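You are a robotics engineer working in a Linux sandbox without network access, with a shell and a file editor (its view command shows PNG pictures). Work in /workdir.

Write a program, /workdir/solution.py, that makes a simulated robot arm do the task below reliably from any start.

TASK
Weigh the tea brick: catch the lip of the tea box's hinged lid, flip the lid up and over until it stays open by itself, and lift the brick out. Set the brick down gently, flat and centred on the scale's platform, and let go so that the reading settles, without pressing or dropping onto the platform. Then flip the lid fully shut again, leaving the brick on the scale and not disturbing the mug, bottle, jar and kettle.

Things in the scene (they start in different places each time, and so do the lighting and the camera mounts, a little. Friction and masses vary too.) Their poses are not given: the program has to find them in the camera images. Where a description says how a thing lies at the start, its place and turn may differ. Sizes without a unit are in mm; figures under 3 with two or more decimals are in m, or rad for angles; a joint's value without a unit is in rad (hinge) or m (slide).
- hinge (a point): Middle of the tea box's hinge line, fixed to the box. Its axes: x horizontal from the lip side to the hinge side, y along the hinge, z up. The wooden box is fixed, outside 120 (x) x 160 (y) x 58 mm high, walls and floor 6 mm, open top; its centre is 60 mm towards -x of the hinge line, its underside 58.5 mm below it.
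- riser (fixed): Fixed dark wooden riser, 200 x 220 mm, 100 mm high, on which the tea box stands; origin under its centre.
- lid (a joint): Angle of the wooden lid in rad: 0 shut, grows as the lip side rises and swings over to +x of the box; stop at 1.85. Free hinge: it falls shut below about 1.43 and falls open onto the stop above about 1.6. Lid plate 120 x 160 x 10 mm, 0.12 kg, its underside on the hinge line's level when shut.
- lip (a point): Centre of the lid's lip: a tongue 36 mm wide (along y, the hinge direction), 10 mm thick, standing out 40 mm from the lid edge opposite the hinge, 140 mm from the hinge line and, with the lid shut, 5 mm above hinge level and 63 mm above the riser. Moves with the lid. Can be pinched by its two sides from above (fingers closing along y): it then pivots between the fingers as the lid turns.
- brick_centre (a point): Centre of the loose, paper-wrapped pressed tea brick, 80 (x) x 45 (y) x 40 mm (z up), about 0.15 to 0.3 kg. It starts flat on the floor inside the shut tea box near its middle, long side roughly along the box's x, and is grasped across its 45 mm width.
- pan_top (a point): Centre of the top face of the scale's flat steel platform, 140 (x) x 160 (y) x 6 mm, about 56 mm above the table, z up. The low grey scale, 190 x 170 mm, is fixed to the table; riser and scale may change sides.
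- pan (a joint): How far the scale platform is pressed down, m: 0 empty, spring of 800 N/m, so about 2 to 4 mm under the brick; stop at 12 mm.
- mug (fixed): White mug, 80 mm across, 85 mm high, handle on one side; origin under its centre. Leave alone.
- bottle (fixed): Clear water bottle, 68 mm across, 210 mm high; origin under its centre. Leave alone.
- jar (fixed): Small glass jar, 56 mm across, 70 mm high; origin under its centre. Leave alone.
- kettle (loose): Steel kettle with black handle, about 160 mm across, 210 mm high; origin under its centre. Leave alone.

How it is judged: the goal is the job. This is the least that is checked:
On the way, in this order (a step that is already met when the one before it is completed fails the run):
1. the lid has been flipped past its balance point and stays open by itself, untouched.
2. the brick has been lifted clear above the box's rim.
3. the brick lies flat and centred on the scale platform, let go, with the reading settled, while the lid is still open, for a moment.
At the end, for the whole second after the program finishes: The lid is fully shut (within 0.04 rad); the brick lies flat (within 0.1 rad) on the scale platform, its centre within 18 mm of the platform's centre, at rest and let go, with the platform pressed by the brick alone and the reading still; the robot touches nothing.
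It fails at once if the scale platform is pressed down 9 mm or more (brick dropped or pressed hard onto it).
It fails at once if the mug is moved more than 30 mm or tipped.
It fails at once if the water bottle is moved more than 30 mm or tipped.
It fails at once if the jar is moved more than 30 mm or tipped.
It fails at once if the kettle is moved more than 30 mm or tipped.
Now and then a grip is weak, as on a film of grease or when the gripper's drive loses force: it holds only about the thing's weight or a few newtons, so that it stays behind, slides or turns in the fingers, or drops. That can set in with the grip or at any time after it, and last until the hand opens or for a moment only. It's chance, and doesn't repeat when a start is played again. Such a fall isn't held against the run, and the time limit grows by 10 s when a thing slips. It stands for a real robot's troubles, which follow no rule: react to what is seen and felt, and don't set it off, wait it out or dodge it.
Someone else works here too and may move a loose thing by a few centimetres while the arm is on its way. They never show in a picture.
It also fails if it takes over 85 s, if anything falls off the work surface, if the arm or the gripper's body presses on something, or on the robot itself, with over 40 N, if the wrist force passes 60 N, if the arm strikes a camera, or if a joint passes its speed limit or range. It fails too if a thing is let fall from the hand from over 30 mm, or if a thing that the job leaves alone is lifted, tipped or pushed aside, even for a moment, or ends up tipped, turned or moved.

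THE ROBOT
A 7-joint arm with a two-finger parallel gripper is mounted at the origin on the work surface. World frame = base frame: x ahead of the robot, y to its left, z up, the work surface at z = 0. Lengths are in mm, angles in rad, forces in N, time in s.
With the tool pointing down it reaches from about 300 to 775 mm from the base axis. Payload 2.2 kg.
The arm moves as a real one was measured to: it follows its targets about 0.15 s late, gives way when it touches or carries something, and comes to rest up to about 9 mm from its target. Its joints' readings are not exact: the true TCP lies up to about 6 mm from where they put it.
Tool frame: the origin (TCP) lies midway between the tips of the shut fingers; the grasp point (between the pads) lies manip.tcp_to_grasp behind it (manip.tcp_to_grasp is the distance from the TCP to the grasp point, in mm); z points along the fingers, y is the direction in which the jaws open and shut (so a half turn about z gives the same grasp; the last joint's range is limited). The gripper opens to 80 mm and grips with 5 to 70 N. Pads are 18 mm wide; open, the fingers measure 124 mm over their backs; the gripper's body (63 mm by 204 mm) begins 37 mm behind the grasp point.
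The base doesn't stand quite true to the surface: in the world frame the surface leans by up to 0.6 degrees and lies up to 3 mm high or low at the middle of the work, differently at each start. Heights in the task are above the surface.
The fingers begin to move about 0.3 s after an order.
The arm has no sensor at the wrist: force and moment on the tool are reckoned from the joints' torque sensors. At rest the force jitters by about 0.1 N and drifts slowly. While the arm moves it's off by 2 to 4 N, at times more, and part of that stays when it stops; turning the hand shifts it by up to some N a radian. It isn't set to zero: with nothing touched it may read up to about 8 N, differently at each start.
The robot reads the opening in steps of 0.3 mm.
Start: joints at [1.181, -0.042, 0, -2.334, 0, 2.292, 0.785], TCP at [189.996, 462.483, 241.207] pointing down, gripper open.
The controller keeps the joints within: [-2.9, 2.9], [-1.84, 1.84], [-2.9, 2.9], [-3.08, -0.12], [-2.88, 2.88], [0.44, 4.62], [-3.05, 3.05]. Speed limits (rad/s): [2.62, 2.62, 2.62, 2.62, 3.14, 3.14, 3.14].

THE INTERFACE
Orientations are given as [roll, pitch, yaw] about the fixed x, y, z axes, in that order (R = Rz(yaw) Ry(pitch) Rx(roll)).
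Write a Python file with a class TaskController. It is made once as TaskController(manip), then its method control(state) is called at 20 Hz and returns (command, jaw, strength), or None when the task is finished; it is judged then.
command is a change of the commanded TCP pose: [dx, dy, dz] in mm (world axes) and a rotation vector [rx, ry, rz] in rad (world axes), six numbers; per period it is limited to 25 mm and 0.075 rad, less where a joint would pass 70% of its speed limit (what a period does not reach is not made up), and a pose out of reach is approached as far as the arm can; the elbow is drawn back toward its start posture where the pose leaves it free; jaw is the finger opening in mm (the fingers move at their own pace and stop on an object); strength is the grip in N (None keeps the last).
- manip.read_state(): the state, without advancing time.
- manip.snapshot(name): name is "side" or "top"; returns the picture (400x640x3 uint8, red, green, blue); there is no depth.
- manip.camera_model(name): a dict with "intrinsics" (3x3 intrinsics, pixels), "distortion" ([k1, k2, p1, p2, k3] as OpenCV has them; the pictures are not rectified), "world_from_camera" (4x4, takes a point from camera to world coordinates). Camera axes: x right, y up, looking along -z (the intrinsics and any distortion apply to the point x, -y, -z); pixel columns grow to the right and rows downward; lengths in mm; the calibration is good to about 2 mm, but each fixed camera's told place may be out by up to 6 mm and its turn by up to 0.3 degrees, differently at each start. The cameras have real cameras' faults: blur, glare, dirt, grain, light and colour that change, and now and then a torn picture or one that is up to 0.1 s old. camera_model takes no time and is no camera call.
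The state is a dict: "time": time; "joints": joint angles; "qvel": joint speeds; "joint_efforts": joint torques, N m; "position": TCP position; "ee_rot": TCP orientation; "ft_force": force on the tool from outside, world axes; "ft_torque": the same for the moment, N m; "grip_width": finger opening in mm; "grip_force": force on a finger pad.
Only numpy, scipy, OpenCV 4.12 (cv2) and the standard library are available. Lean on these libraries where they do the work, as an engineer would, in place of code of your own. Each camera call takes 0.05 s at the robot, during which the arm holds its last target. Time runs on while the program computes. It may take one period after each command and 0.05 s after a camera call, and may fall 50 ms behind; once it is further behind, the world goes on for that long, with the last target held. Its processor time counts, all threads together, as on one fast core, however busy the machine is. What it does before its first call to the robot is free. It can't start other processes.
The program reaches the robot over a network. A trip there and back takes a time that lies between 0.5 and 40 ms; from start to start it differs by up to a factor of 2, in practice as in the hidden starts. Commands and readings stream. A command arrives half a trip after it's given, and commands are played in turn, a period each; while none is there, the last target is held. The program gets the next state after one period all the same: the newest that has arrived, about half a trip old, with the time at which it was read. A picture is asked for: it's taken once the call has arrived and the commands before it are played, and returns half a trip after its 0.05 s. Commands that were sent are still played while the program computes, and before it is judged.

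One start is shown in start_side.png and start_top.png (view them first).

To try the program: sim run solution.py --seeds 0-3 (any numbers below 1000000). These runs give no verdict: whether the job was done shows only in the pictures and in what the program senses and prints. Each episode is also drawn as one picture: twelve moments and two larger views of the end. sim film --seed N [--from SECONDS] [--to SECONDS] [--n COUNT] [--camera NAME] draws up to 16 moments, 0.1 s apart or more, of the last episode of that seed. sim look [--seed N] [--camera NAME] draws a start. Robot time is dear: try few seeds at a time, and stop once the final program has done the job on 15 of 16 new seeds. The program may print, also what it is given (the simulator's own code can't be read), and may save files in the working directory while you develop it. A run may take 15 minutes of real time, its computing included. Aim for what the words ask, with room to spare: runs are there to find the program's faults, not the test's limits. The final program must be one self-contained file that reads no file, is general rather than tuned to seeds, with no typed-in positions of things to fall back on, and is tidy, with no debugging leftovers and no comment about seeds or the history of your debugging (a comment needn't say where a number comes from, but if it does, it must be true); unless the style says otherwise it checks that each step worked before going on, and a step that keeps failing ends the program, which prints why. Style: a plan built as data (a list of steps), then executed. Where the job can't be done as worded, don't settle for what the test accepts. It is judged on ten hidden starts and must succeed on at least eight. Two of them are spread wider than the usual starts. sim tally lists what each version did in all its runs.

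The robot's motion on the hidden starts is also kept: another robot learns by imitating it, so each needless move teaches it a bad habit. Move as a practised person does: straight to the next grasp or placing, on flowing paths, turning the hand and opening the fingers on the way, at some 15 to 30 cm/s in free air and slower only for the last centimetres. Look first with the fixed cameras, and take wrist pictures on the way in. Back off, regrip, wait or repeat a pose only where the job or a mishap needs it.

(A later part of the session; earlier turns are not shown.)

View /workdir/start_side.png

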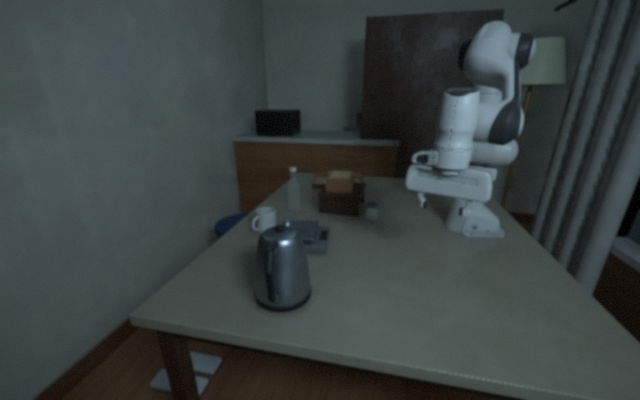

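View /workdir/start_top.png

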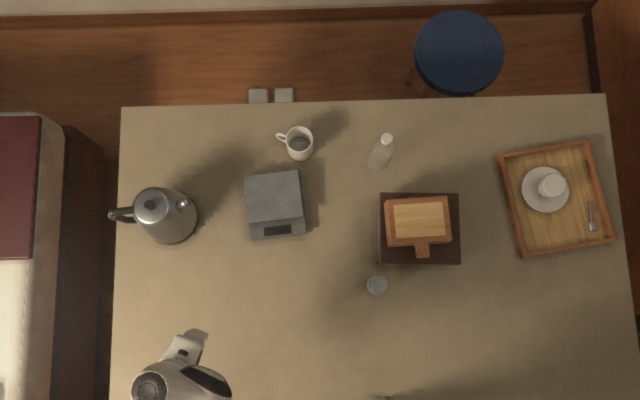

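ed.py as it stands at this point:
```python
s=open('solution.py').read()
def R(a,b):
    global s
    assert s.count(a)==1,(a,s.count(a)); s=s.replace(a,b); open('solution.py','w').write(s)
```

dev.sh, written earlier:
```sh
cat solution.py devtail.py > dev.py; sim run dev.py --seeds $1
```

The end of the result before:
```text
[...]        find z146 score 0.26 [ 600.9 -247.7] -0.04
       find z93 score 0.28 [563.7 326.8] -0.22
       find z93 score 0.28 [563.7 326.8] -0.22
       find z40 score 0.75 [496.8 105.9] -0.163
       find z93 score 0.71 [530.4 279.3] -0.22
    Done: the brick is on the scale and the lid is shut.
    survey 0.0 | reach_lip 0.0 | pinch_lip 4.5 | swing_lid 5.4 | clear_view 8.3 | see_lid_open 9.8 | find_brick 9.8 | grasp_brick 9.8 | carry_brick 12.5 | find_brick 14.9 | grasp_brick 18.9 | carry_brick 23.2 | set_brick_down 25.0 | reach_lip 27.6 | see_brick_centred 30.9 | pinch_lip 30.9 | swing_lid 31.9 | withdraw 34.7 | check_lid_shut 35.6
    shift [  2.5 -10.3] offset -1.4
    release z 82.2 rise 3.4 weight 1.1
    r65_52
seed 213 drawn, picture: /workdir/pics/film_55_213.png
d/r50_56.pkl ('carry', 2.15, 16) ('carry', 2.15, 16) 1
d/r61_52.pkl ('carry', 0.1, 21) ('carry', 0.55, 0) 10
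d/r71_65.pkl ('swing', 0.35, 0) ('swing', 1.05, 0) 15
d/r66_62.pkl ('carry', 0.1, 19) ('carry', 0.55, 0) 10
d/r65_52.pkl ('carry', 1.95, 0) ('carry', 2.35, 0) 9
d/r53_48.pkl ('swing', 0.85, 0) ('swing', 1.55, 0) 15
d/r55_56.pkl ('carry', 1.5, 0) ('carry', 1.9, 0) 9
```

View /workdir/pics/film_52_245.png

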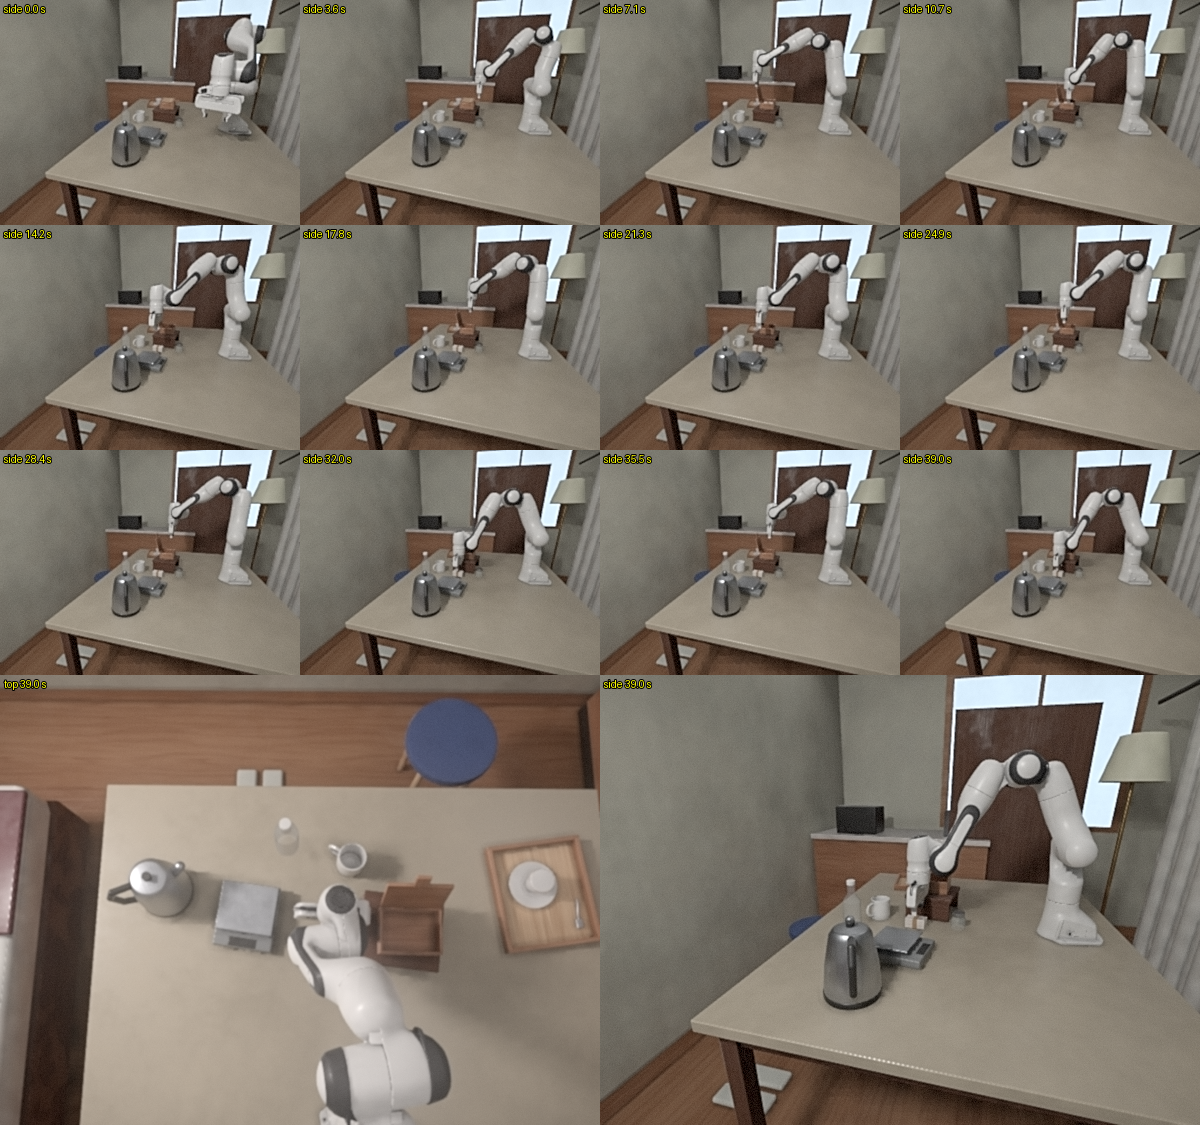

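```bash
cd /workdir; python3 - <<'E'
from ed import R
R('''        above = grasp + 100 * UP
        yield from arm.glide([*self.round_lid(grasp), above, grasp], straight_in=52, slow=[(28, 55)])''','''        yield from arm.glide([*self.round_lid(grasp), at_height(grasp, CARRY_Z), grasp],
                             straight_in=52, slow=[(28, 55)])''')
R('''        return [np.r_[here[:2], max(min(here[2] + 100, CARRY_Z), here[2] + 10), here[3:]], *self.round_lid(here)]''',
'''        z = max(np.clip(here[2] + 100, OVER_RIM_Z, CARRY_Z), here[2] + 10)
        return [at_height(here, z), *self.round_lid(here)]''')
R("OVER_LID_Z = 345.0                       # the fingers clear the open lid\n","OVER_RIM_Z = 185.0                       # the empty fingers clear it\n")
R("np.r_[arm.target[:2], place[2] + 50, arm.target[3:]]","at_height(arm.target, place[2] + 50)")
R("np.r_[arm.target[:2], PAN_Z + GRASP_HEIGHT - 16, arm.target[3:]]","at_height(arm.target, PAN_Z + GRASP_HEIGHT - 16)")
R('''def rounded(points''','''def at_height(pose, z):
    return np.r_[pose[:2], z, pose[3:]]


def rounded(points''')
R("RISER_Z, FLOOR_Z, HINGE_Z, LID_Z, PAN_Z = 100.0, 106.0,","FLOOR_Z, HINGE_Z, LID_Z, PAN_Z = 106.0,")
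R("CENTRED = 13.0\n","CENTRED = 13.0                           # a brick further from the platform's centre is placed again\n")
R("self.seen_scale, (66, 75), np.pi / 2, PAN_Z - 3), (between","self.seen_scale, (66, 75), np.pi / 2, LOADED_PAN_Z),\n                       (between")
R("0.28, PAN_Z - 3)","0.28, LOADED_PAN_Z)")
R("BOX_MIDDLE, BOX_INNER_Y =","LOADED_PAN_Z = PAN_Z - 3\nBOX_MIDDLE, BOX_INNER_Y =")
R('''        """Close the fingers; returns''','''        """Close the fingers; returns''')
E
cat solution.py; awk 'length>120' solution.py
```

```text
"""Weigh the tea brick: open the box, set the brick on the scale, shut the box.

The top camera finds things by matching models of their straight edges. Pinching the lip and
leaning the lid on its stop show how far camera and arm disagree; that shift corrects later moves.

A hand pose is [x, y, z, yaw, lean] of the grasp point, lean tipping the fingers forward.
Lengths are in mm, angles in rad, forces in N, times in s.
"""
from collections import Counter, deque, namedtuple

import cv2
import numpy as np
from scipy.spatial.transform import Rotation

cv2.setNumThreads(1)

# ---------------------------------------------------------------- the plan

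SHUT, OPEN = 0.0, 1.85
MAX_FAILURES = 4

# A step calls the controller's method `action`; if it fails, the plan goes on at `on_failure`.
Step = namedtuple("Step", "name action args on_failure")
PLAN = [
    Step("find box and scale", "survey", (), "find box and scale"),
    Step("reach shut lip", "reach_lip", (SHUT,), "reach shut lip"),
    Step("pinch shut lip", "pinch_lip", (SHUT,), "reach shut lip"),
    Step("flip lid open", "swing_lid", (SHUT, OPEN, 0.24), "clear the view"),
    Step("clear the view", "clear_view", (), "clear the view"),
    Step("see lid open", "see_lid_open", (), "reach shut lip"),
    Step("find brick", "find_brick", (), "find brick"),
    Step("grasp brick", "grasp_brick", (), "find brick"),
    Step("carry brick", "carry_brick", (), "find brick"),
    Step("set brick down", "set_brick_down", (), "find brick"),
    Step("reach open lip", "reach_lip", (OPEN,), "reach open lip"),
    Step("see brick centred", "see_brick_centred", (), "find brick"),
    Step("pinch open lip", "pinch_lip", (OPEN,), "reach open lip"),
    Step("flip lid shut", "swing_lid", (OPEN, SHUT, -0.14), "withdraw"),
    Step("withdraw", "withdraw", (), "withdraw"),
    Step("check lid shut", "check_lid_shut", (), "reach open lip"),
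]


class Setback(Exception):
    """A step did not work; the message says why."""


# ---------------------------------------------------------------- sizes and settings

DT, MAX_STEP, MAX_TURN = 0.05, 18.0, 0.07    # the period, and the most that is commanded in one
FLOOR_Z, HINGE_Z, LID_Z, PAN_Z = 106.0, 158.5, 168.5, 56.0
LOADED_PAN_Z = PAN_Z - 3
BOX_MIDDLE, BOX_INNER_Y = -60.0, 74.0    # in the hinge's frame
LIP_WIDTH, LIP_RADIUS, LIP_RISE = 36.0, 145.0, 5.0
BRICK_WIDTH, BRICK_HEIGHT = 45.0, 40.0
GRASP_HEIGHT = 27.0                      # of the grasp point above the brick's underside
CARRY_Z = 235.0                          # the carried brick clears the box's rim
OVER_RIM_Z = 185.0                       # the empty fingers clear it
LID_KEEP_OUT = (-50.0, 200.0)            # the hand clears the open lid before this x or beyond this |y|
FINGER_THICKNESS = 18.0
JAW_WIDE = 80.0
LIP_GRIP, BRICK_GRIP = 15.0, 45.0
CENTRED = 13.0                           # a brick further from the platform's centre is placed again

FREE_SPEED, SWING_SPEED, ACCELERATION = 270.0, 190.0, 550.0
BUMP_FORCE, STOP_FORCE, PAN_FORCE = 8.0, 6.0, 2.2

WORK_MIDDLE, WORK_SPAN = (560.0, 0.0), (300.0, 480.0)    # the area that is searched
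UP = np.array([0, 0, 1.0, 0, 0])


class Frame(namedtuple("Frame", "xy yaw")):
    """A place and turn on the table."""

    @property
    def axes(self):
        c, s = np.cos(self.yaw), np.sin(self.yaw)
        return np.array([[c, -s], [s, c]])

    def world(self, x, y):
        return self.xy + self.axes @ (x, y)

    def local(self, point):
        return (point[:2] - self.xy) @ self.axes

    def pose(self, x, y, z):
        return np.r_[self.world(x, y), z, self.yaw, 0.0]

    def shifted(self, shift):
        return Frame(self.xy + shift, self.yaw)


# ---------------------------------------------------------------- vision

# A level edge that crosses `axis` (0: x, 1: y) at `at` and runs from `lo` to `hi`. `change` is how
# (brightness, redness, yellowness) change along that axis, or None if any contrast will do.
Edge = namedtuple("Edge", "axis at lo hi z change weight")
BRIGHTER, MORE_ORANGE = np.array([1.0, 0, 0]), np.array([0, 0.5, 0.5])


def rectangle(x0, x1, y0, y1, z, inside=None, weight=1.0):
    outside = None if inside is None else -inside
    return [Edge(0, x0, y0, y1, z, inside, weight), Edge(0, x1, y0, y1, z, outside, weight),
            Edge(1, y0, x0, x1, z, inside, weight), Edge(1, y1, x0, x1, z, outside, weight)]


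def brick_edges(underside):
    """The two white ends of the brick's top and the orange band between them."""
    z, y = underside + BRICK_HEIGHT, BRICK_WIDTH / 2
    edges = []
    for s in (-1, 1):
        edges += [Edge(0, 10 * s, -y, y, z, -s * MORE_ORANGE, 2.0),
                  Edge(0, 40 * s, -y, y, z, -s * BRIGHTER, 1.0),
                  Edge(1, y * s, -40, -10, z, -s * BRIGHTER, 0.7),
                  Edge(1, y * s, 10, 40, z, -s * BRIGHTER, 0.7)]
    return edges


# The shut lid about its hinge: pale inlay, plate, lip.
LID_EDGES = (rectangle(-105, -15, -65, 65, LID_Z, BRIGHTER) + rectangle(-120, 0, -80, 80, LID_Z, BRIGHTER, 0.7)
             + [e for e in rectangle(-160, -128, -18, 18, LID_Z, BRIGHTER, 0.7) if e.at != -128])
# The scale about its platform: platform, dark display.
SCALE_EDGES = rectangle(-70, 70, -80, 80, PAN_Z) + rectangle(-112, -86, -40, 40, 30, -BRIGHTER, 0.6)
TAKEN_RADIUS = 150.0               # the scale's centre cannot be this near the box's
SEEN, CLEARLY_SEEN = 0.48, 0.62    # least scores of a match

# One pass of a search: how far it shifts (x, y) and turns the model, and in what steps.
Pass = namedtuple("Pass", "span step turn turn_step")
SURVEY_PASSES = [Pass(WORK_SPAN, 4.0, 0.7, 0.07), Pass((32, 32), 2.0, 0.24, 0.04), Pass((4, 4), 1.0, 0.03, 0.01)]


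class View:
    """A picture in which things of known shape and height are looked for."""

    def __init__(self, picture, camera):
        intrinsics, mount = camera["intrinsics"], camera["world_from_camera"]
        rgb = cv2.undistort(picture.astype(np.float32), intrinsics, np.asarray(camera["distortion"]))
        log = cv2.log(cv2.GaussianBlur(rgb, (0, 0), 0.6) + 15.0)
        self.colours = cv2.transform(log, np.array([[0.33, 0.34, 0.33], [2, -2, 0], [1, 1, -2]]))
        self.projection = intrinsics @ np.diag([1, -1, -1]) @ np.linalg.inv(mount)[:3]
        self.eye = mount[:3, 3]

    def gradients(self, frame, z, half, step):
        """Colour gradients along x (rows) and y (columns) on a level grid about `frame`."""
        (xx, yx), (xy, yy) = frame.axes * step
        x0, y0 = frame.world(*(-half * step))
        grid = np.array([[yx, xx, x0], [yy, xy, y0], [0, 0, z], [0, 0, 1]])
        level = cv2.warpPerspective(self.colours, self.projection @ grid, tuple(2 * half[::-1] + 1),
                                    flags=cv2.INTER_LINEAR | cv2.WARP_INVERSE_MAP,
                                    borderMode=cv2.BORDER_REPLICATE)
        return [cv2.Sobel(level, -1, axis, 1 - axis, ksize=1, scale=0.5 / step) for axis in (0, 1)]

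    def match(self, edges, frame, span, step, taken=None):
        """Score (at most 1) and frame of the best fit within `span` of `frame`, away from the point `taken`."""
        reach = (np.array(span) / step).astype(int)
        half = reach + int(max(max(abs(e.at), abs(e.lo), abs(e.hi)) for e in edges) / step) + 3
        gradients = {z: self.gradients(frame, z, half, step) for z in {e.z for e in edges}}
        eye = frame.local(self.eye)
        scores, weights = [], []
        for e in edges:
            length = int(0.9 * (e.hi - e.lo) / step) | 1
            g = cv2.blur(gradients[e.z][e.axis], (1, length) if e.axis else (length, 1))
            if e.change is None:
                g = cv2.sqrt(cv2.transform(g * g, np.ones((1, 3))))
            else:
                g = cv2.transform(g, e.change[None])
            middle = half + np.roll([e.at, (e.lo + e.hi) / 2], e.axis) / step
            g = cv2.getRectSubPix(g, tuple(2 * reach[::-1] + 1), tuple(middle[::-1]))
            scores.append(g / (np.abs(g) + 0.02))
            # Towards the camera, a side face shows next to the edge and blurs it.
            weights.append(e.weight * (0.5 if e.at * eye[e.axis] > 0 else 1.0))
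        scores = np.average(scores, axis=0, weights=np.float32(weights))
        if taken is not None:
            cell = (reach + frame.local(taken) / step).astype(int)
            cv2.circle(scores, tuple(cell[::-1]), int(TAKEN_RADIUS / step), -1, cv2.FILLED)
        _, score, _, cell = cv2.minMaxLoc(scores)
        return score, Frame(frame.world(*((cell[::-1] - reach) * step)), frame.yaw)

    def find(self, edges, frame, passes, taken=None):
        """Score and frame of the best fit, each pass searching about the result of the one before."""
        for span, step, turn, turn_step in passes:
            yaws = frame.yaw + np.linspace(-turn, turn, 2 * round(turn / turn_step) + 1)
            fits = [self.match(edges, Frame(frame.xy, yaw), span, step, taken) for yaw in yaws]
            score, frame = max(fits, key=lambda fit: fit[0])
        return score, frame


# ---------------------------------------------------------------- motion

def at_height(pose, z):
    return np.r_[pose[:2], z, pose[3:]]


def rounded(points, straight_out=0.0, straight_in=0.0):
    """A dense path by way of `points` with rounded corners and straight ends of the given lengths."""
    legs = np.diff(points, axis=0)
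    lengths = np.linalg.norm(legs[:, :3], axis=1) + 1e-6
    cuts = np.full(len(legs), 0.5)
    cuts[[0, -1]] = np.clip(1 - np.array([straight_out, straight_in]) / lengths[[0, -1]], 0, 1)
    cuts = np.minimum(cuts, 130.0 / lengths)
    t = np.linspace(0, 1, 25)[:, None]
    corners = [points[i] - (1 - t) ** 2 * cuts[i - 1] * legs[i - 1] + t ** 2 * cuts[i] * legs[i]
               for i in range(1, len(legs))]
    return np.vstack([points[0], *corners, points[-1]])


def timed(path, speed, slow=()):
    """One pose per period along `path`; `slow` lists (distance from the end, speed from there on)."""
    def resample(at, knots, values):
        return np.column_stack([np.interp(at, knots, column) for column in values.T])

    metric = np.array([1, 1, 1, 230, 230])
    knots = np.r_[0, np.cumsum(np.linalg.norm(np.diff(path, axis=0) * metric, axis=1) + 1e-6)]
    s, ds = np.linspace(0, knots[-1], int(knots[-1] / 2) + 5, retstep=True)
    path = resample(s, knots, path)
    bend = np.linalg.norm(np.gradient(np.gradient(path[:, :3], ds, axis=0), ds, axis=0), axis=1)
    v2 = np.minimum(speed ** 2, 1.5 * ACCELERATION / (bend + 1e-9))
    for distance, limit in slow:
        v2 = np.where(s[-1] - s <= distance, np.minimum(v2, limit ** 2), v2)
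    v2[[0, -1]] = 0
    gain = 2 * ACCELERATION * s
    v2 = np.minimum.accumulate(v2 - gain) + gain
    v2 = np.minimum.accumulate((v2 + gain)[::-1])[::-1] - gain
    v = np.sqrt(np.maximum(v2, 1e-9))
    times = np.r_[0, np.cumsum(2 * ds / (v[:-1] + v[1:]))]
    return resample(np.arange(DT, times[-1] + DT, DT), times, path)


class Arm:
    """Follows hand poses. Its moves are generators that yield one command per period."""

    def __init__(self, manip):
        self.tip = np.array([0, 0, manip.tcp_to_grasp])
        self.forces = deque(maxlen=25)
        self.sense(manip.read_state())
        self.target = self.sent = self.pose
        self.recent = deque([self.target] * 5, maxlen=5)
        self.trim = np.zeros(5)     # makes up for the arm's coming to rest short of its target
        self.slack = np.zeros(5)    # strain from a contact, which is let out smoothly
        self.jaw, self.strength = JAW_WIDE, LIP_GRIP

    def sense(self, state):
        _, pitch, yaw = state["ee_rot"]
        grasp_point = state["position"] - Rotation.from_euler("xyz", state["ee_rot"]).apply(self.tip)
        self.pose = np.r_[grasp_point, yaw, -pitch]
        self.width = state["grip_width"]
        self.forces.append(state["ft_force"])

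    def force(self, count):
        return np.mean(list(self.forces)[-count:], axis=0)

    def earlier_force(self):
        return np.median(list(self.forces)[:-5] or self.forces, axis=0)

    def tcp(self, pose):
        turn = Rotation.from_euler("xyz", [np.pi, -pose[4], pose[3]])
        return pose[:3] + turn.apply(self.tip), turn

    def command(self, target, free=True):
        """The command for one period. In free air, the tracking error on slow axes is trimmed away."""
        if free:
            speed = np.abs(self.recent[-1] - self.recent[0])[:3] / (4 * DT)
            gain = 0.15 / (1 + (speed / 40) ** 2 + (np.linalg.norm(speed) / 150) ** 2)
            error = (self.recent[0] + self.slack - self.pose)[:3]
            self.trim[:3] = np.clip(self.trim[:3] + gain * error, -15, 15)
        self.slack *= 0.6
        self.target = target
        self.recent.append(target)
        change = target + self.trim + self.slack - self.sent
        change /= max(1, np.linalg.norm(change[:3]) / MAX_STEP, np.linalg.norm(change[3:]) / MAX_TURN)
        (p0, r0), (p1, r1) = self.tcp(self.sent), self.tcp(self.sent + change)
        self.sent = self.sent + change
        return np.r_[p1 - p0, (r1 * r0.inv()).as_rotvec()], self.jaw, self.strength

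    def give_way(self, at_once=False):
        """Take the place where the hand is as the target."""
        here = np.r_[self.pose[:3], self.target[3:]]
        self.slack = np.zeros(5) if at_once else self.slack + self.target - here
        self.target = here
        self.recent.extend([here] * 5)

    def follow(self, poses, until, free=True):
        """Follow `poses`; returns True, having stopped, as soon as `until()` holds."""
        for pose in poses:
            if until():
                return True
            yield self.command(pose, free)
        return False

    def hold(self, seconds, until=lambda: False, free=False):
        return (yield from self.follow([self.target] * round(seconds / DT), until, free))

    def bumped(self):
        return np.linalg.norm(self.force(1) - self.earlier_force()) > BUMP_FORCE

    def glide(self, points, straight_out=0.0, straight_in=0.0, slow=(), settle=0.0, until=lambda: False):
        """Move through free air by way of `points`; on a bump, back off and fail."""
        poses = timed(rounded(np.array([self.target, *points]), straight_out, straight_in), FREE_SPEED, slow)
        poses = [*poses] + [poses[-1]] * round(settle / DT)
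        stopped = yield from self.follow(poses, lambda: until() or self.bumped())
        if stopped and not until():
            push = self.force(1) - self.earlier_force()
            self.give_way(at_once=True)
            back = self.target + 12 * np.r_[push / np.linalg.norm(push), 0, 0]
            yield from self.follow(timed(np.array([self.target, back]), 100), lambda: False, free=False)
            raise Setback("the hand bumped into something")
        return stopped

    def grip(self, strength, expected):
        """Close the fingers; returns True if they stop at about the `expected` width."""
        self.jaw, self.strength = 0.0, strength
        start, widths = self.width, deque(maxlen=3)

        def stopped():
            widths.append(self.width)
            return self.width < start - 3 and len(widths) == 3 and np.ptp(widths) < 0.7

        yield from self.hold(0.35, free=True)
        yield from self.hold(2.0, stopped)
        self.give_way()
        # The next move goes the other way, so the joints' friction will no longer need this trim.
        self.slack, self.trim = self.slack + self.trim, np.zeros(5)
        return abs(self.width - expected) < 7

    def release(self):
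        clear = min(max(self.width, LIP_WIDTH) + 8, JAW_WIDE - 2)
        self.jaw = JAW_WIDE
        if not (yield from self.hold(2.0, lambda: self.width > clear)):
            raise Setback("the fingers do not open")
        self.forces = deque([self.forces[-1]], maxlen=self.forces.maxlen)


# ---------------------------------------------------------------- the task

class TaskController:
    def __init__(self, manip):
        self.manip = manip
        self.camera = manip.camera_model("top")
        self.arm = Arm(manip)
        self.seen_box = self.seen_scale = None    # frames as the camera has them
        self.shift = np.zeros(2)                  # from the camera's positions to the arm's
        self.brick = self.brick_underside = None
        self.brick_offset = 0.0                   # of the brick's centre along the hand's x
        self.lid_felt = None                      # the end stop at which the lid was last felt
        self.failures = Counter()
        self.commands = self.execute(PLAN)

    def control(self, state):
        self.arm.sense(state)
        return next(self.commands, None)

    def execute(self, plan):
        names, index = [step.name for step in plan], 0
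        while index < len(plan):
            step = plan[index]
            try:
                yield from getattr(self, step.action)(*step.args) or ()
                index += 1
            except Setback as why:
                self.failures[step.name] += 1
                print(f"{step.name}: {why}")
                if self.failures[step.name] >= MAX_FAILURES:
                    print(f"Giving up: '{step.name}' failed {MAX_FAILURES} times.")
                    return
                index = names.index(step.on_failure)
        print("Done: the brick is on the scale and the lid is shut.")

    # ---- places and ways

    @property
    def box(self):
        return self.seen_box.shifted(self.shift)

    @property
    def scale(self):
        return self.seen_scale.shifted(self.shift)

    def lip(self, angle, further=0.0):
        """The hand on the lip at a lid angle; far from the base it leans to spare the elbow."""
        c, s = np.cos(angle), np.sin(angle)
        pose = self.box.pose(LIP_RISE * s - LIP_RADIUS * c + further, 0, HINGE_Z + LIP_RADIUS * s + LIP_RISE * c)
        pose[4] = np.clip((np.hypot(*pose[:2]) - 690) / 250, 0, 0.4)
        return pose

    def before_lip(self):
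        return self.box.pose(-20, 0, self.lip(OPEN)[2] + 12)

    def round_lid(self, pose):
        """The corner, if one is needed, on the way between the box and `pose` beside it."""
        x, y = self.box.local(pose)
        if x < LID_KEEP_OUT[0] or abs(y) < 100:
            return []
        return [self.box.pose(LID_KEEP_OUT[0], np.clip(y, -LID_KEEP_OUT[1], LID_KEEP_OUT[1]), CARRY_Z)]

    def way_out(self):
        """The first points of a move, which free the hand from where it is."""
        here = self.arm.target
        x, y = self.box.local(here)
        if here[2] > CARRY_Z + 20:
            return [self.before_lip()] if x > 0 and abs(y) < 50 else []
        z = max(np.clip(here[2] + 100, OVER_RIM_Z, CARRY_Z), here[2] + 10)
        return [at_height(here, z), *self.round_lid(here)]

    def go_to_viewpoint(self, distance):
        """Swing the arm out to the side, so that the top camera sees box and scale."""
        side = np.sign(self.box.xy[1] - self.scale.xy[1])
        viewpoint = self.box.pose(BOX_MIDDLE - 10, side * distance, 280)
        if np.linalg.norm((viewpoint - self.arm.target)[:3]) > 20:
            yield from self.arm.glide([*self.way_out(), viewpoint], straight_out=25, settle=0.15)

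    # ---- looking

    def view(self, pictures=1):
        return View(np.median([self.manip.snapshot("top") for _ in range(pictures)], axis=0), self.camera)

    def lid_looks_shut(self):
        return self.view().match(LID_EDGES, self.seen_box, (4, 4), 2.0)[0] > SEEN

    def look_for_brick(self, about, span, turn, underside, least=CLEARLY_SEEN):
        """The brick's frame, as the camera has it, once two pictures agree on it; else None."""
        edges, last, blanks = brick_edges(underside), None, 0
        passes = [Pass(span, 3.0, turn, 0.14), Pass((6, 6), 1.0, 0.12, 0.02)]
        for _ in range(5):
            view = self.view()
            if last:
                score, frame = view.match(edges, last, (8, 8), 1.0)
                if score > least and np.linalg.norm(frame.xy - last.xy) < 3:
                    return last
            score, frame = view.find(edges, about, passes)
            last = frame if score > least else None
            blanks += last is None
            if blanks == 2:
                break
        return None

    def note_brick(self, seen, underside):
        """Remember the brick, with that one of its two grasps which is nearer the box's turn."""
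        turn = (seen.yaw - self.box.yaw + np.pi / 2) % np.pi - np.pi / 2
        self.brick, self.brick_underside = Frame(seen.xy + self.shift, self.box.yaw + turn), underside

    # ---- the steps

    def survey(self):
        view, about = self.view(3), Frame(np.array(WORK_MIDDLE), 0.0)
        box_score, self.seen_box = view.find(LID_EDGES, about, SURVEY_PASSES)
        scale_score, self.seen_scale = view.find(SCALE_EDGES, about, SURVEY_PASSES,
                                                 taken=self.seen_box.world(BOX_MIDDLE, 0))
        if min(box_score, scale_score) < SEEN:
            raise Setback(f"the {'box' if box_score < SEEN else 'scale'} is not to be seen")

    def reach_lip(self, angle):
        arm, end = self.arm, "shut" if angle == SHUT else "open"
        # After a miss try further ahead, after a bump further back, then the other way.
        misses, bumps = self.failures[f"pinch {end} lip"], self.failures[f"reach {end} lip"]
        lip = self.lip(angle, further=(0, 10, -10, 18)[misses] - (0, 10, 18, -10)[bumps])
        if arm.width < 70:
            yield from arm.release()
        arm.jaw = JAW_WIDE
        if angle == SHUT:
            near = np.linalg.norm((lip - arm.target)[:2]) < 40
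            out = [] if near or arm.target[2] > CARRY_Z else self.way_out()
            yield from arm.glide([*out, lip + 70 * UP, lip], straight_in=25, slow=[(22, 60)])
        else:
            out = self.way_out() if arm.target[2] < CARRY_Z else []
            yield from arm.glide([*out, self.before_lip(), lip], straight_out=30, straight_in=25, slow=[(20, 90)])

    def pinch_lip(self, angle):
        if not (yield from self.arm.grip(LIP_GRIP, LIP_WIDTH)):
            raise Setback("the fingers did not catch the lip")
        self.shift += self.box.axes[:, 1] * self.box.local(self.arm.pose)[1]

    def swing_lid(self, start, end, overrun):
        """Lead the lip round the hinge until the lid is felt to rest at `end`, and let go."""
        arm, pinched_at = self.arm, self.arm.pose
        self.lid_felt = None
        arc = np.array([self.lip(a) for a in np.linspace(start, end + overrun, 80)])
        arc += np.linspace(1, 0, len(arc))[:, None] ** 2 * (arm.target - arc[0])
        onward = (arc[-1] - self.lip(end))[:3]
        onward /= np.linalg.norm(onward)

        def slipped():
            return arm.width < LIP_WIDTH - 7

        def at_end():
            near = np.linalg.norm((self.lip(end) - arm.pose)[:3]) < 30
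            return near and (arm.earlier_force() - arm.force(2)) @ onward > STOP_FORCE

        poses = timed(arc, SWING_SPEED, slow=[(abs(overrun) * LIP_RADIUS + 16, 45)])
        yield from arm.follow([*poses] + [poses[-1]] * 5, lambda: slipped() or at_end(), free=False)
        lost, felt = slipped(), at_end()
        if not lost:
            arm.give_way()
        if felt and not lost:
            self.lid_felt = end
            if end == OPEN:
                self.locate_hinge(pinched_at, arm.pose)
        yield from arm.release()
        if self.lid_felt is None:
            raise Setback("the lip slipped from the fingers" if lost else "the lid's stop was not felt")

    def locate_hinge(self, shut_pose, open_pose):
        """Correct the shift: the hinge is the centre of the turn that took the hand from pose to pose."""
        middle_x, middle_y = self.box.local((shut_pose + open_pose) / 2)
        hinge_x = middle_x + (open_pose[2] - shut_pose[2]) / 2 / np.tan(OPEN / 2)
        self.shift += self.box.axes @ (hinge_x, middle_y)

    def clear_view(self):
        yield from self.go_to_viewpoint(140)

    def see_lid_open(self):
        if self.lid_looks_shut():
            raise Setback("the lid fell shut")

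    def find_brick(self):
        if self.arm.width < 60:
            yield from self.arm.release()
        failures = self.failures["find brick"]
        yield from self.go_to_viewpoint(200 if failures else 140)
        box_middle = Frame(self.seen_box.world(BOX_MIDDLE, 0), self.seen_box.yaw)
        between = Frame((box_middle.xy + self.seen_scale.xy) / 2, 0.0)
        places = [(box_middle, (24, 54), 0.56, FLOOR_Z)]
        if self.brick:
            places += [(self.seen_scale, (66, 75), np.pi / 2, LOADED_PAN_Z),
                       (between, (250, 350), np.pi / 2, 0.0)]
        for about, span, turn, underside in places:
            seen = self.look_for_brick(about, span, turn, underside, CLEARLY_SEEN if failures < 2 else SEEN)
            if seen:
                return self.note_brick(seen, underside)
        raise Setback("the brick is not to be seen")

    def grasp_brick(self):
        arm, brick = self.arm, self.brick
        grasp = brick.pose(0, 0, self.brick_underside + GRASP_HEIGHT)
        arm.jaw = JAW_WIDE
        if self.brick_underside == FLOOR_Z:
            # Each finger goes down the middle of its gap; the hand's body keeps clear of the lid.
            y = self.box.local(brick.xy)[1]
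            gaps = BOX_INNER_Y - BRICK_WIDTH / 2 + np.array([y, -y])
            room = np.clip((gaps - FINGER_THICKNESS) / 2, 2, (JAW_WIDE - BRICK_WIDTH) / 2)
            arm.jaw = BRICK_WIDTH + room.sum()
            grasp[:2] = brick.world(0, (room[1] - room[0]) / 2)
            grasp[3] = np.clip(brick.yaw, self.box.yaw - 0.3, self.box.yaw + 0.3)
        yield from arm.glide([*self.round_lid(grasp), at_height(grasp, CARRY_Z), grasp],
                             straight_in=52, slow=[(28, 55)])
        if not (yield from arm.grip(BRICK_GRIP, BRICK_WIDTH)):
            raise Setback("the fingers did not close on the brick")
        self.brick_offset = -brick.local(arm.pose)[0]

    def brick_lost(self):
        return self.arm.width < BRICK_WIDTH - 10

    def carry_brick(self):
        arm = self.arm
        place = self.scale.pose(-self.brick_offset, 0, PAN_Z + GRASP_HEIGHT)
        if self.brick_underside == FLOOR_Z:
            points = [*self.way_out(), *self.round_lid(place), place + 135 * UP]
        else:
            points = [at_height(arm.target, place[2] + 50), place + 50 * UP]
        if (yield from arm.glide([*points, place + 26 * UP], straight_out=62, straight_in=15,
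                                 slow=[(10, 60)], until=self.brick_lost)):
            raise Setback("the brick slipped from the fingers")

    def set_brick_down(self):
        """Lower the brick until the platform takes about its weight, and let go."""
        arm = self.arm
        lowest = at_height(arm.target, PAN_Z + GRASP_HEIGHT - 16)
        hanging = None    # the force with the brick hanging free, kept from the first touch on

        def touched():
            return arm.force(3)[2] - (arm.earlier_force()[2] if hanging is None else hanging) > PAN_FORCE

        while True:
            poses = timed(np.array([arm.target, lowest]), 21, slow=[(23, 13)])
            stopped = yield from arm.follow(poses, lambda: touched() or self.brick_lost())
            if hanging is None:
                hanging = arm.earlier_force()[2]
            arm.give_way(at_once=True)
            yield from arm.hold(0.2)
            if self.brick_lost():
                raise Setback("the brick slipped from the fingers")
            # The force is truer at rest. A brick that meets no resistance is sliding in a weak grip.
            if not stopped or arm.force(2)[2] - hanging > PAN_FORCE / 2:
                break
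        yield from arm.release()

    def see_brick_centred(self):
        seen = self.look_for_brick(self.seen_scale, (45, 45), 0.28, LOADED_PAN_Z)
        if seen is None:
            print("The brick's place on the platform is not in clear view; going by touch.")
            return
        off = np.linalg.norm(seen.xy - self.seen_scale.xy)
        if off > CENTRED:
            raise Setback(f"the brick lies {off:.0f} mm from the platform's centre")

    def withdraw(self):
        if self.lid_felt == SHUT:
            yield from self.arm.glide([self.arm.target + 60 * UP], settle=0.2)
        else:
            yield from self.go_to_viewpoint(200)

    def check_lid_shut(self):
        if self.lid_felt != SHUT and not self.lid_looks_shut():
            raise Setback("the lid is still open")
```

```bash
cd /workdir; python3 - <<'E'
from ed import R
R('''def rounded(points''','''def leaning(pose):
    """Far from the base, the hand leans forward to spare the elbow."""
    return np.r_[pose[:4], np.clip((np.hypot(*pose[:2]) - EASY_REACH) / 250, 0, 0.4)]


def rounded(points''')
R('''        """The hand on the lip at a lid angle; far from the base it leans to spare the elbow."""''','''        """The hand on the lip at a lid angle."""''')
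R('''        pose = self.box.pose(LIP_RISE * s - LIP_RADIUS * c + further, 0, HINGE_Z + LIP_RADIUS * s + LIP_RISE * c)
        pose[4] = np.clip((np.hypot(*pose[:2]) - 690) / 250, 0, 0.4)
        return pose
''','''        x, z = LIP_RISE * s - LIP_RADIUS * c, LIP_RISE * c + LIP_RADIUS * s
        return leaning(self.box.pose(x + further, 0, HINGE_Z + z))
''')
R("return self.box.pose(-20, 0, self.lip(OPEN)[2] + 12)","return leaning(self.box.pose(-20, 0, self.lip(OPEN)[2] + 12))")
R('''side * distance, 280)
''','''side * distance, 280)
        viewpoint[:2] *= min(1, EASY_REACH / np.hypot(*viewpoint[:2]))
''')
R("FINGER_THICKNESS = 18.0\n","EASY_REACH = 690.0                       # from the base axis, with the hand upright\nFINGER_THICKNESS = 18.0\n")
R("gain * error, -15, 15)","gain * error, -25, 25)")
R('''        self.brick_offset = -brick''','''        if arm.width < (BRICK_WIDTH + BRICK_HEIGHT) / 2:
            print("The brick has tumbled onto its long side, and will be weighed lying so.")
        self.brick_offset = -brick''')
E
python3 - <<'E'
from solution import *
import pickle,glob
from multiprocessing import Pool
cam=pickle.load(open('d/g0.pkl','rb'))['top_cam']
def f(p):
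    v=View(cv2.imread(p)[...,::-1],cam); A=Frame(np.array(WORK_MIDDLE),0.)
    b=v.find(LID_EDGES,A,SURVEY_PASSES)[1]; s=v.find(SCALE_EDGES,A,SURVEY_PASSES,taken=b.world(-60,0))[1]
    return np.hypot(*b.world(45,0)),np.hypot(*s.xy),np.hypot(*b.world(-145,0))
r=np.array(Pool(4).map(f,sorted(glob.glob('lk/*.png'))))
for c,sg in((0,-1),(1,-1),(2,1)): print([(200+int(i),int(r[i,c])) for i in np.argsort(sg*r[:,c])[:3]])
E
```

```text
[(250, 784), (254, 762), (268, 762)]
[(205, 721), (260, 716), (239, 707)]
[(226, 419), (261, 422), (245, 425)]
```

```bash
cd /workdir; sh dev.sh 250 | grep -v z168; sim run solution.py --seeds 1000-1015 | grep -v -e printed -e drawn; sim tally | tail -4
```

```text
seed 250: ran (25.34 s, 0.37 s of it while the program computed)
  peaks (forces smoothed over 0.04 s; joint_speed as a share of its limit): {'wrist_N': 18.58, 'joint_speed': 0.31}
  printed:
       find z56 score 0.76 [502.5 -81.3] 0.03
       find z146 score 0.77 [620.8 242.8] -0.29
       find z93 score 0.73 [503.8 -78.3] -0.05
    Done: the brick is on the scale and the lid is shut.
    survey 0.0 | reach_lip 0.0 | pinch_lip 3.3 | swing_lid 4.2 | clear_view 7.2 | see_lid_open 8.7 | find_brick 8.7 | grasp_brick 8.7 | carry_brick 11.3 | set_brick_down 14.0 | reach_lip 16.7 | see_brick_centred 19.3 | pinch_lip 19.3 | swing_lid 20.3 | withdraw 23.1 | check_lid_shut 24.0
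    shift [ 3.3 -7. ] offset -1.0
    release z 80.5 rise 3.1 weight 2.5
    r67_50
seed 250 drawn, picture: /workdir/pics/film_56_250.png
1 run
seed 1000: ran (27.85 s, 0.45 s of it while the program computed)
  peaks (forces smoothed over 0.04 s; joint_speed as a share of its limit): {'wrist_N': 16.12, 'joint_speed': 0.29}
    Done: the brick is on the scale and the lid is shut.
seed 1001: ran (25.14 s, 0.42 s of it while the program computed)
  peaks (forces smoothed over 0.04 s; joint_speed as a share of its limit): {'wrist_N': 14.02, 'joint_speed': 0.34}
    Done: the brick is on the scale and the lid is shut.
seed 1002: ran (25.64 s, 0.33 s of it while the program computed)
  peaks (forces smoothed over 0.04 s; joint_speed as a share of its limit): {'wrist_N': 15.83, 'joint_speed': 0.28}
    Done: the brick is on the scale and the lid is shut.
seed 1003: ran (25.4 s, 0.47 s of it while the program computed)
  peaks (forces smoothed over 0.04 s; joint_speed as a share of its limit): {'wrist_N': 14.15, 'joint_speed': 0.34}
    Done: the brick is on the scale and the lid is shut.
seed 1004: ran (25.32 s, 0.35 s of it while the program computed)
  peaks (forces smoothed over 0.04 s; joint_speed as a share of its limit): {'wrist_N': 15.03, 'joint_speed': 0.29}
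    Done: the brick is on the scale and the lid is shut.
seed 1005: ran (25.87 s, 0.51 s of it while the program computed)
  peaks (forces smoothed over 0.04 s; joint_speed as a share of its limit): {'wrist_N': 17.7, 'joint_speed': 0.34}
    Done: the brick is on the scale and the lid is shut.
seed 1006: ran (26.66 s, 0.31 s of it while the program computed)
  peaks (forces smoothed over 0.04 s; joint_speed as a share of its limit): {'wrist_N': 14.32, 'joint_speed': 0.33}
    Done: the brick is on the scale and the lid is shut.
seed 1007: ran (26.63 s, 0.38 s of it while the program computed)
  peaks (forces smoothed over 0.04 s; joint_speed as a share of its limit): {'wrist_N': 15.11, 'joint_speed': 0.29}
    Done: the brick is on the scale and the lid is shut.
seed 1008: ran (26.16 s, 0.38 s of it while the program computed)
  peaks (forces smoothed over 0.04 s; joint_speed as a share of its limit): {'wrist_N': 14.3, 'joint_speed': 0.31}
    Done: the brick is on the scale and the lid is shut.
seed 1009: ran (24.99 s, 0.35 s of it while the program computed)
  peaks (forces smoothed over 0.04 s; joint_speed as a share of its limit): {'wrist_N': 16.47, 'joint_speed': 0.31}
    Done: the brick is on the scale and the lid is shut.
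seed 1010: ran (33.19 s, 0.38 s of it while the program computed)
  peaks (forces smoothed over 0.04 s; joint_speed as a share of its limit): {'wrist_N': 15.15, 'joint_speed': 0.33}
    carry brick: the brick slipped from the fingers
    Done: the brick is on the scale and the lid is shut.
seed 1011: ran (25.46 s, 0.51 s of it while the program computed)
  peaks (forces smoothed over 0.04 s; joint_speed as a share of its limit): {'wrist_N': 14.98, 'joint_speed': 0.3}
    Done: the brick is on the scale and the lid is shut.
seed 1012: ran (25.17 s, 0.37 s of it while the program computed)
  peaks (forces smoothed over 0.04 s; joint_speed as a share of its limit): {'wrist_N': 13.56, 'joint_speed': 0.34}
    Done: the brick is on the scale and the lid is shut.
seed 1013: ran (25.22 s, 0.34 s of it while the program computed)
  peaks (forces smoothed over 0.04 s; joint_speed as a share of its limit): {'wrist_N': 15.76, 'joint_speed': 0.29}
    Done: the brick is on the scale and the lid is shut.
seed 1014: ran (26.0 s, 0.33 s of it while the program computed)
  peaks (forces smoothed over 0.04 s; joint_speed as a share of its limit): {'wrist_N': 14.86, 'joint_speed': 0.29}
    Done: the brick is on the scale and the lid is shut.
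seed 1015: ran (25.79 s, 0.42 s of it while the program computed)
  peaks (forces smoothed over 0.04 s; joint_speed as a share of its limit): {'wrist_N': 14.47, 'joint_speed': 0.31}
    Done: the brick is on the scale and the lid is shut.
16 run
version 14, dev_lid2.py: 1 runs, on seeds 235; peak wrist force 14 N, highest fall 0 mm, largest shift of a thing to be left alone 0 mm
version 15, dev_drop.py: 1 runs, on seeds 213; peak wrist force 16 N, highest fall 155 mm, largest shift of a thing to be left alone 0 mm
version 16, dev.py: 1 runs, on seeds 250; peak wrist force 19 N, highest fall 0 mm, largest shift of a thing to be left alone 0 mm
version 17, solution.py as it stands: 16 runs, on seeds 1000-1015; peak wrist force 18 N, highest fall 0 mm, largest shift of a thing to be left alone 0 mm
```

```bash
cd /workdir; python3 - <<'E'
import cv2,glob,numpy as np
o=[]
for s in range(1000,1016):
    im=cv2.imread(glob.glob(f'pics/film_*_{s}.png')[0]); a=im[790:1020,130:560]; b=im[790:1020,780:1010]
    t=np.hstack([a,b]); cv2.putText(t,str(s),(5,20),0,.6,(255,255,255),2); o.append(t)
o+=[np.zeros_like(o[0])]*2
cv2.imwrite('d/o.png',np.vstack([np.hstack(o[i:i+3]) for i in range(0,18,3)]))
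E
sim tally; sim film --seed 1010 --from 10.5 --to 19 --n 16 --camera side
```

View /workdir/d/o.png

```text
versions 1-5: 27 runs
version 6, dev.py: 10 runs, on seeds 4-13; peak wrist force 17 N, highest fall 0 mm, largest shift of a thing to be left alone 0 mm
version 7, dev.py: 10 runs, on seeds 11,14-22; peak wrist force 19 N, highest fall 0 mm, largest shift of a thing to be left alone 0 mm
version 8, dev_lid.py: 1 runs, on seeds 248; peak wrist force 26 N, highest fall 0 mm, largest shift of a thing to be left alone 0 mm
version 9, dev_lid2.py: 1 runs, on seeds 247; peak wrist force 22 N, highest fall 0 mm, largest shift of a thing to be left alone 0 mm
version 10, dev_off.py: 1 runs, on seeds 208; peak wrist force 17 N, highest fall 0 mm, largest shift of a thing to be left alone 0 mm
version 11, dev_moved.py: 1 runs, on seeds 251; peak wrist force 14 N, highest fall 0 mm, largest shift of a thing to be left alone 0 mm
version 12, dev_drop.py: 1 runs, on seeds 245; peak wrist force 16 N, highest fall 152 mm, largest shift of a thing to be left alone 0 mm
version 13, dev_lid.py: 1 runs, on seeds 266; peak wrist force 15 N, highest fall 0 mm, largest shift of a thing to be left alone 0 mm
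version 14, dev_lid2.py: 1 runs, on seeds 235; peak wrist force 14 N, highest fall 0 mm, largest shift of a thing to be left alone 0 mm
version 15, dev_drop.py: 1 runs, on seeds 213; peak wrist force 16 N, highest fall 155 mm, largest shift of a thing to be left alone 0 mm
version 16, dev.py: 1 runs, on seeds 250; peak wrist force 19 N, highest fall 0 mm, largest shift of a thing to be left alone 0 mm
version 17, solution.py as it stands: 16 runs, on seeds 1000-1015; peak wrist force 18 N, highest fall 0 mm, largest shift of a thing to be left alone 0 mm
picture: /workdir/pics/part_1_1010.png
```

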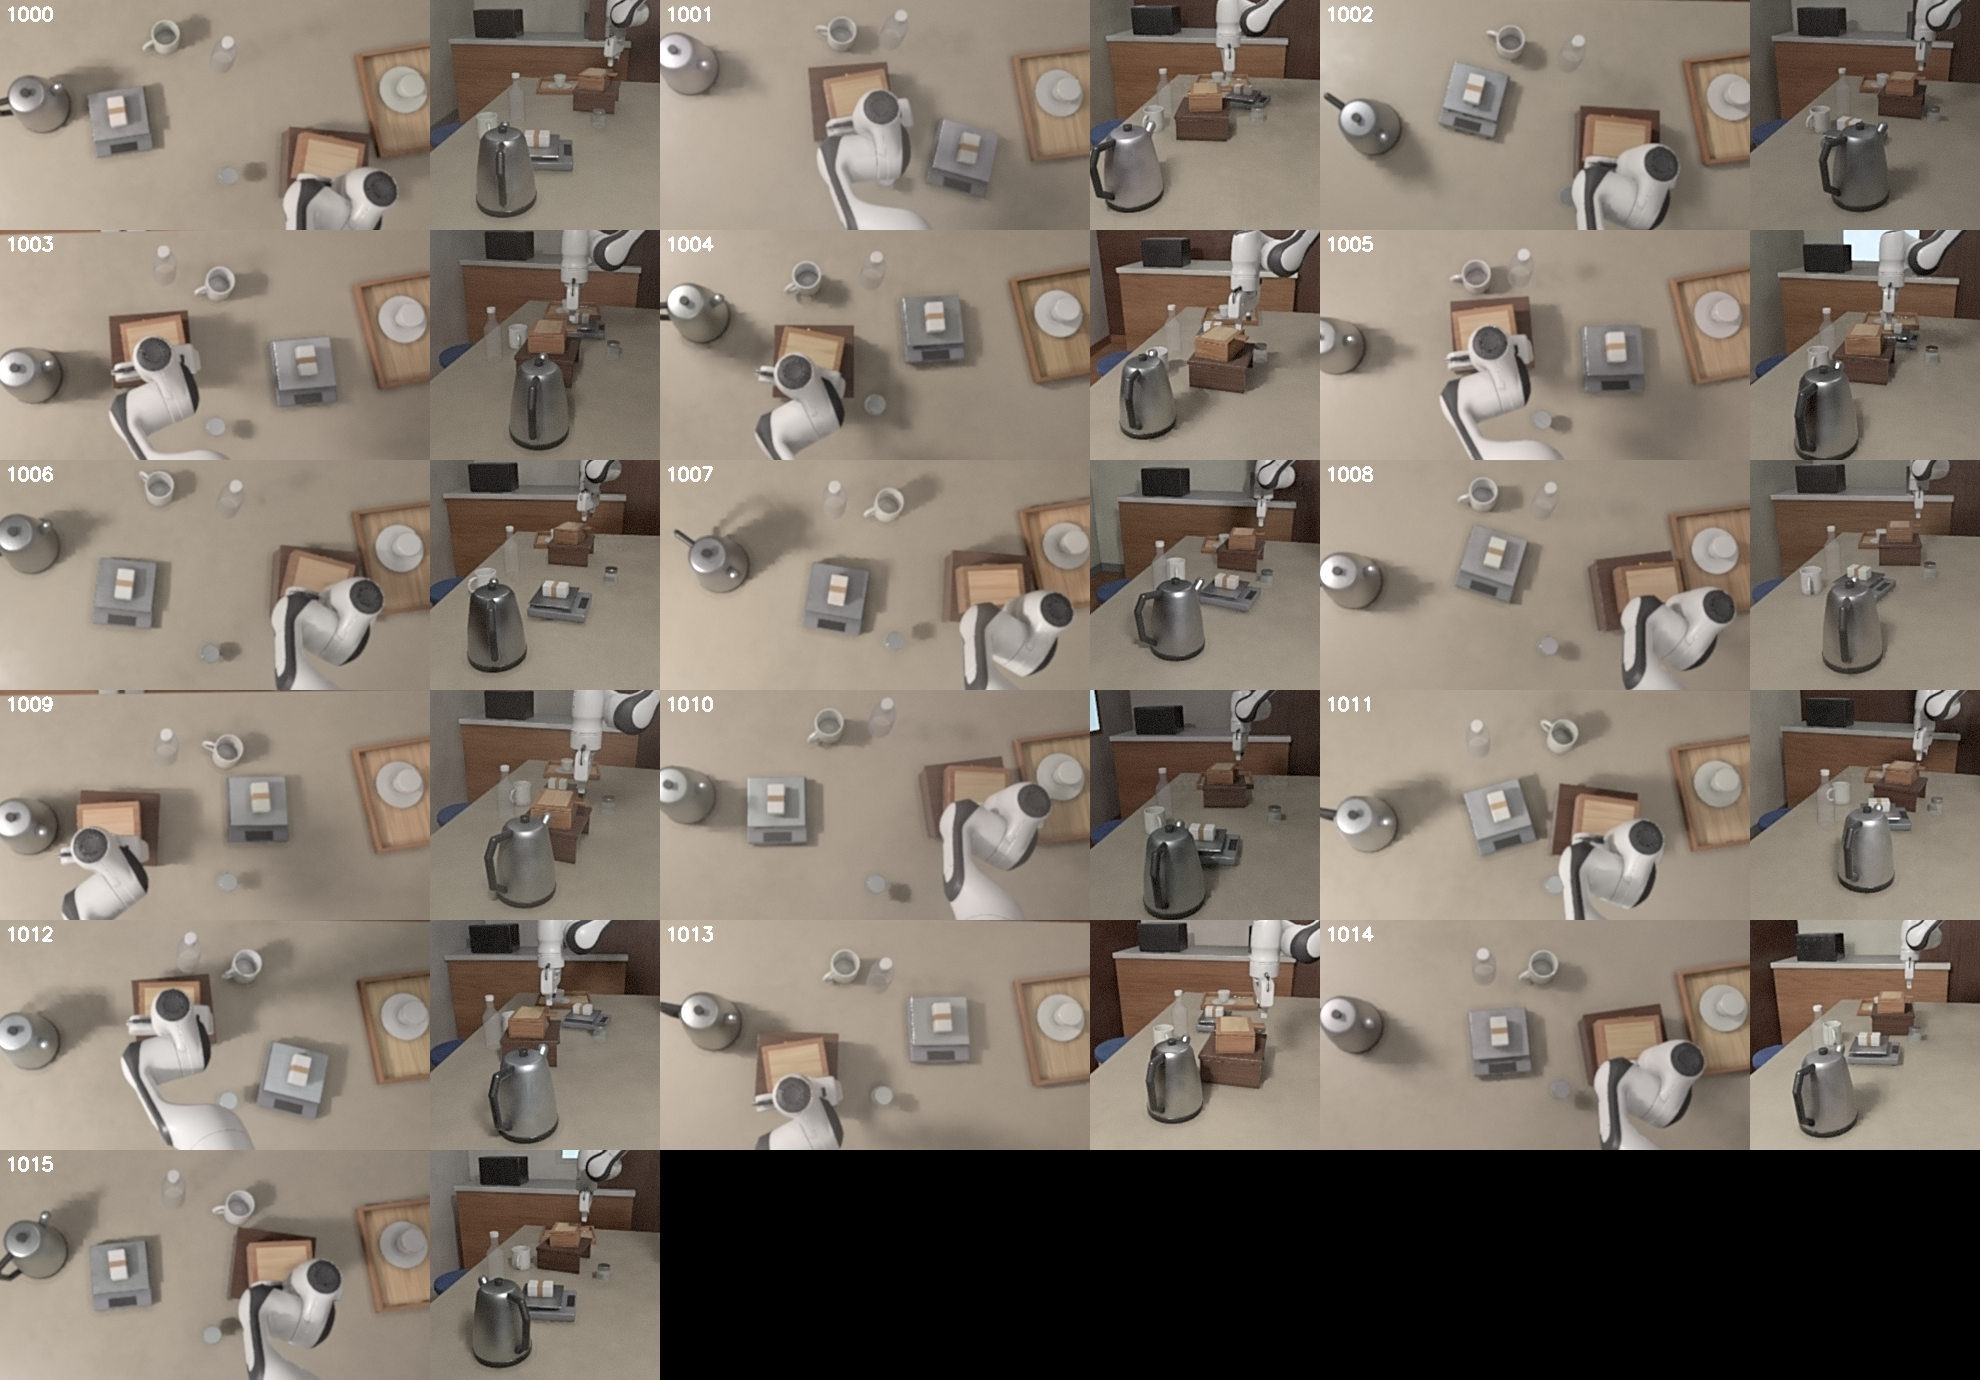

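```bash
cd /workdir; mkdir -p dev && mv *.sh $(ls *.py | grep -v '^solution.py$') d lk dev/; rm -rf __pycache__; ls; sim tally | tail -1
```

```text
dev
pics
solution.py
start_side.png
start_top.png
version 17, solution.py as it stands: 16 runs, on seeds 1000-1015; peak wrist force 18 N, highest fall 0 mm, largest shift of a thing to be left alone 0 mm
```

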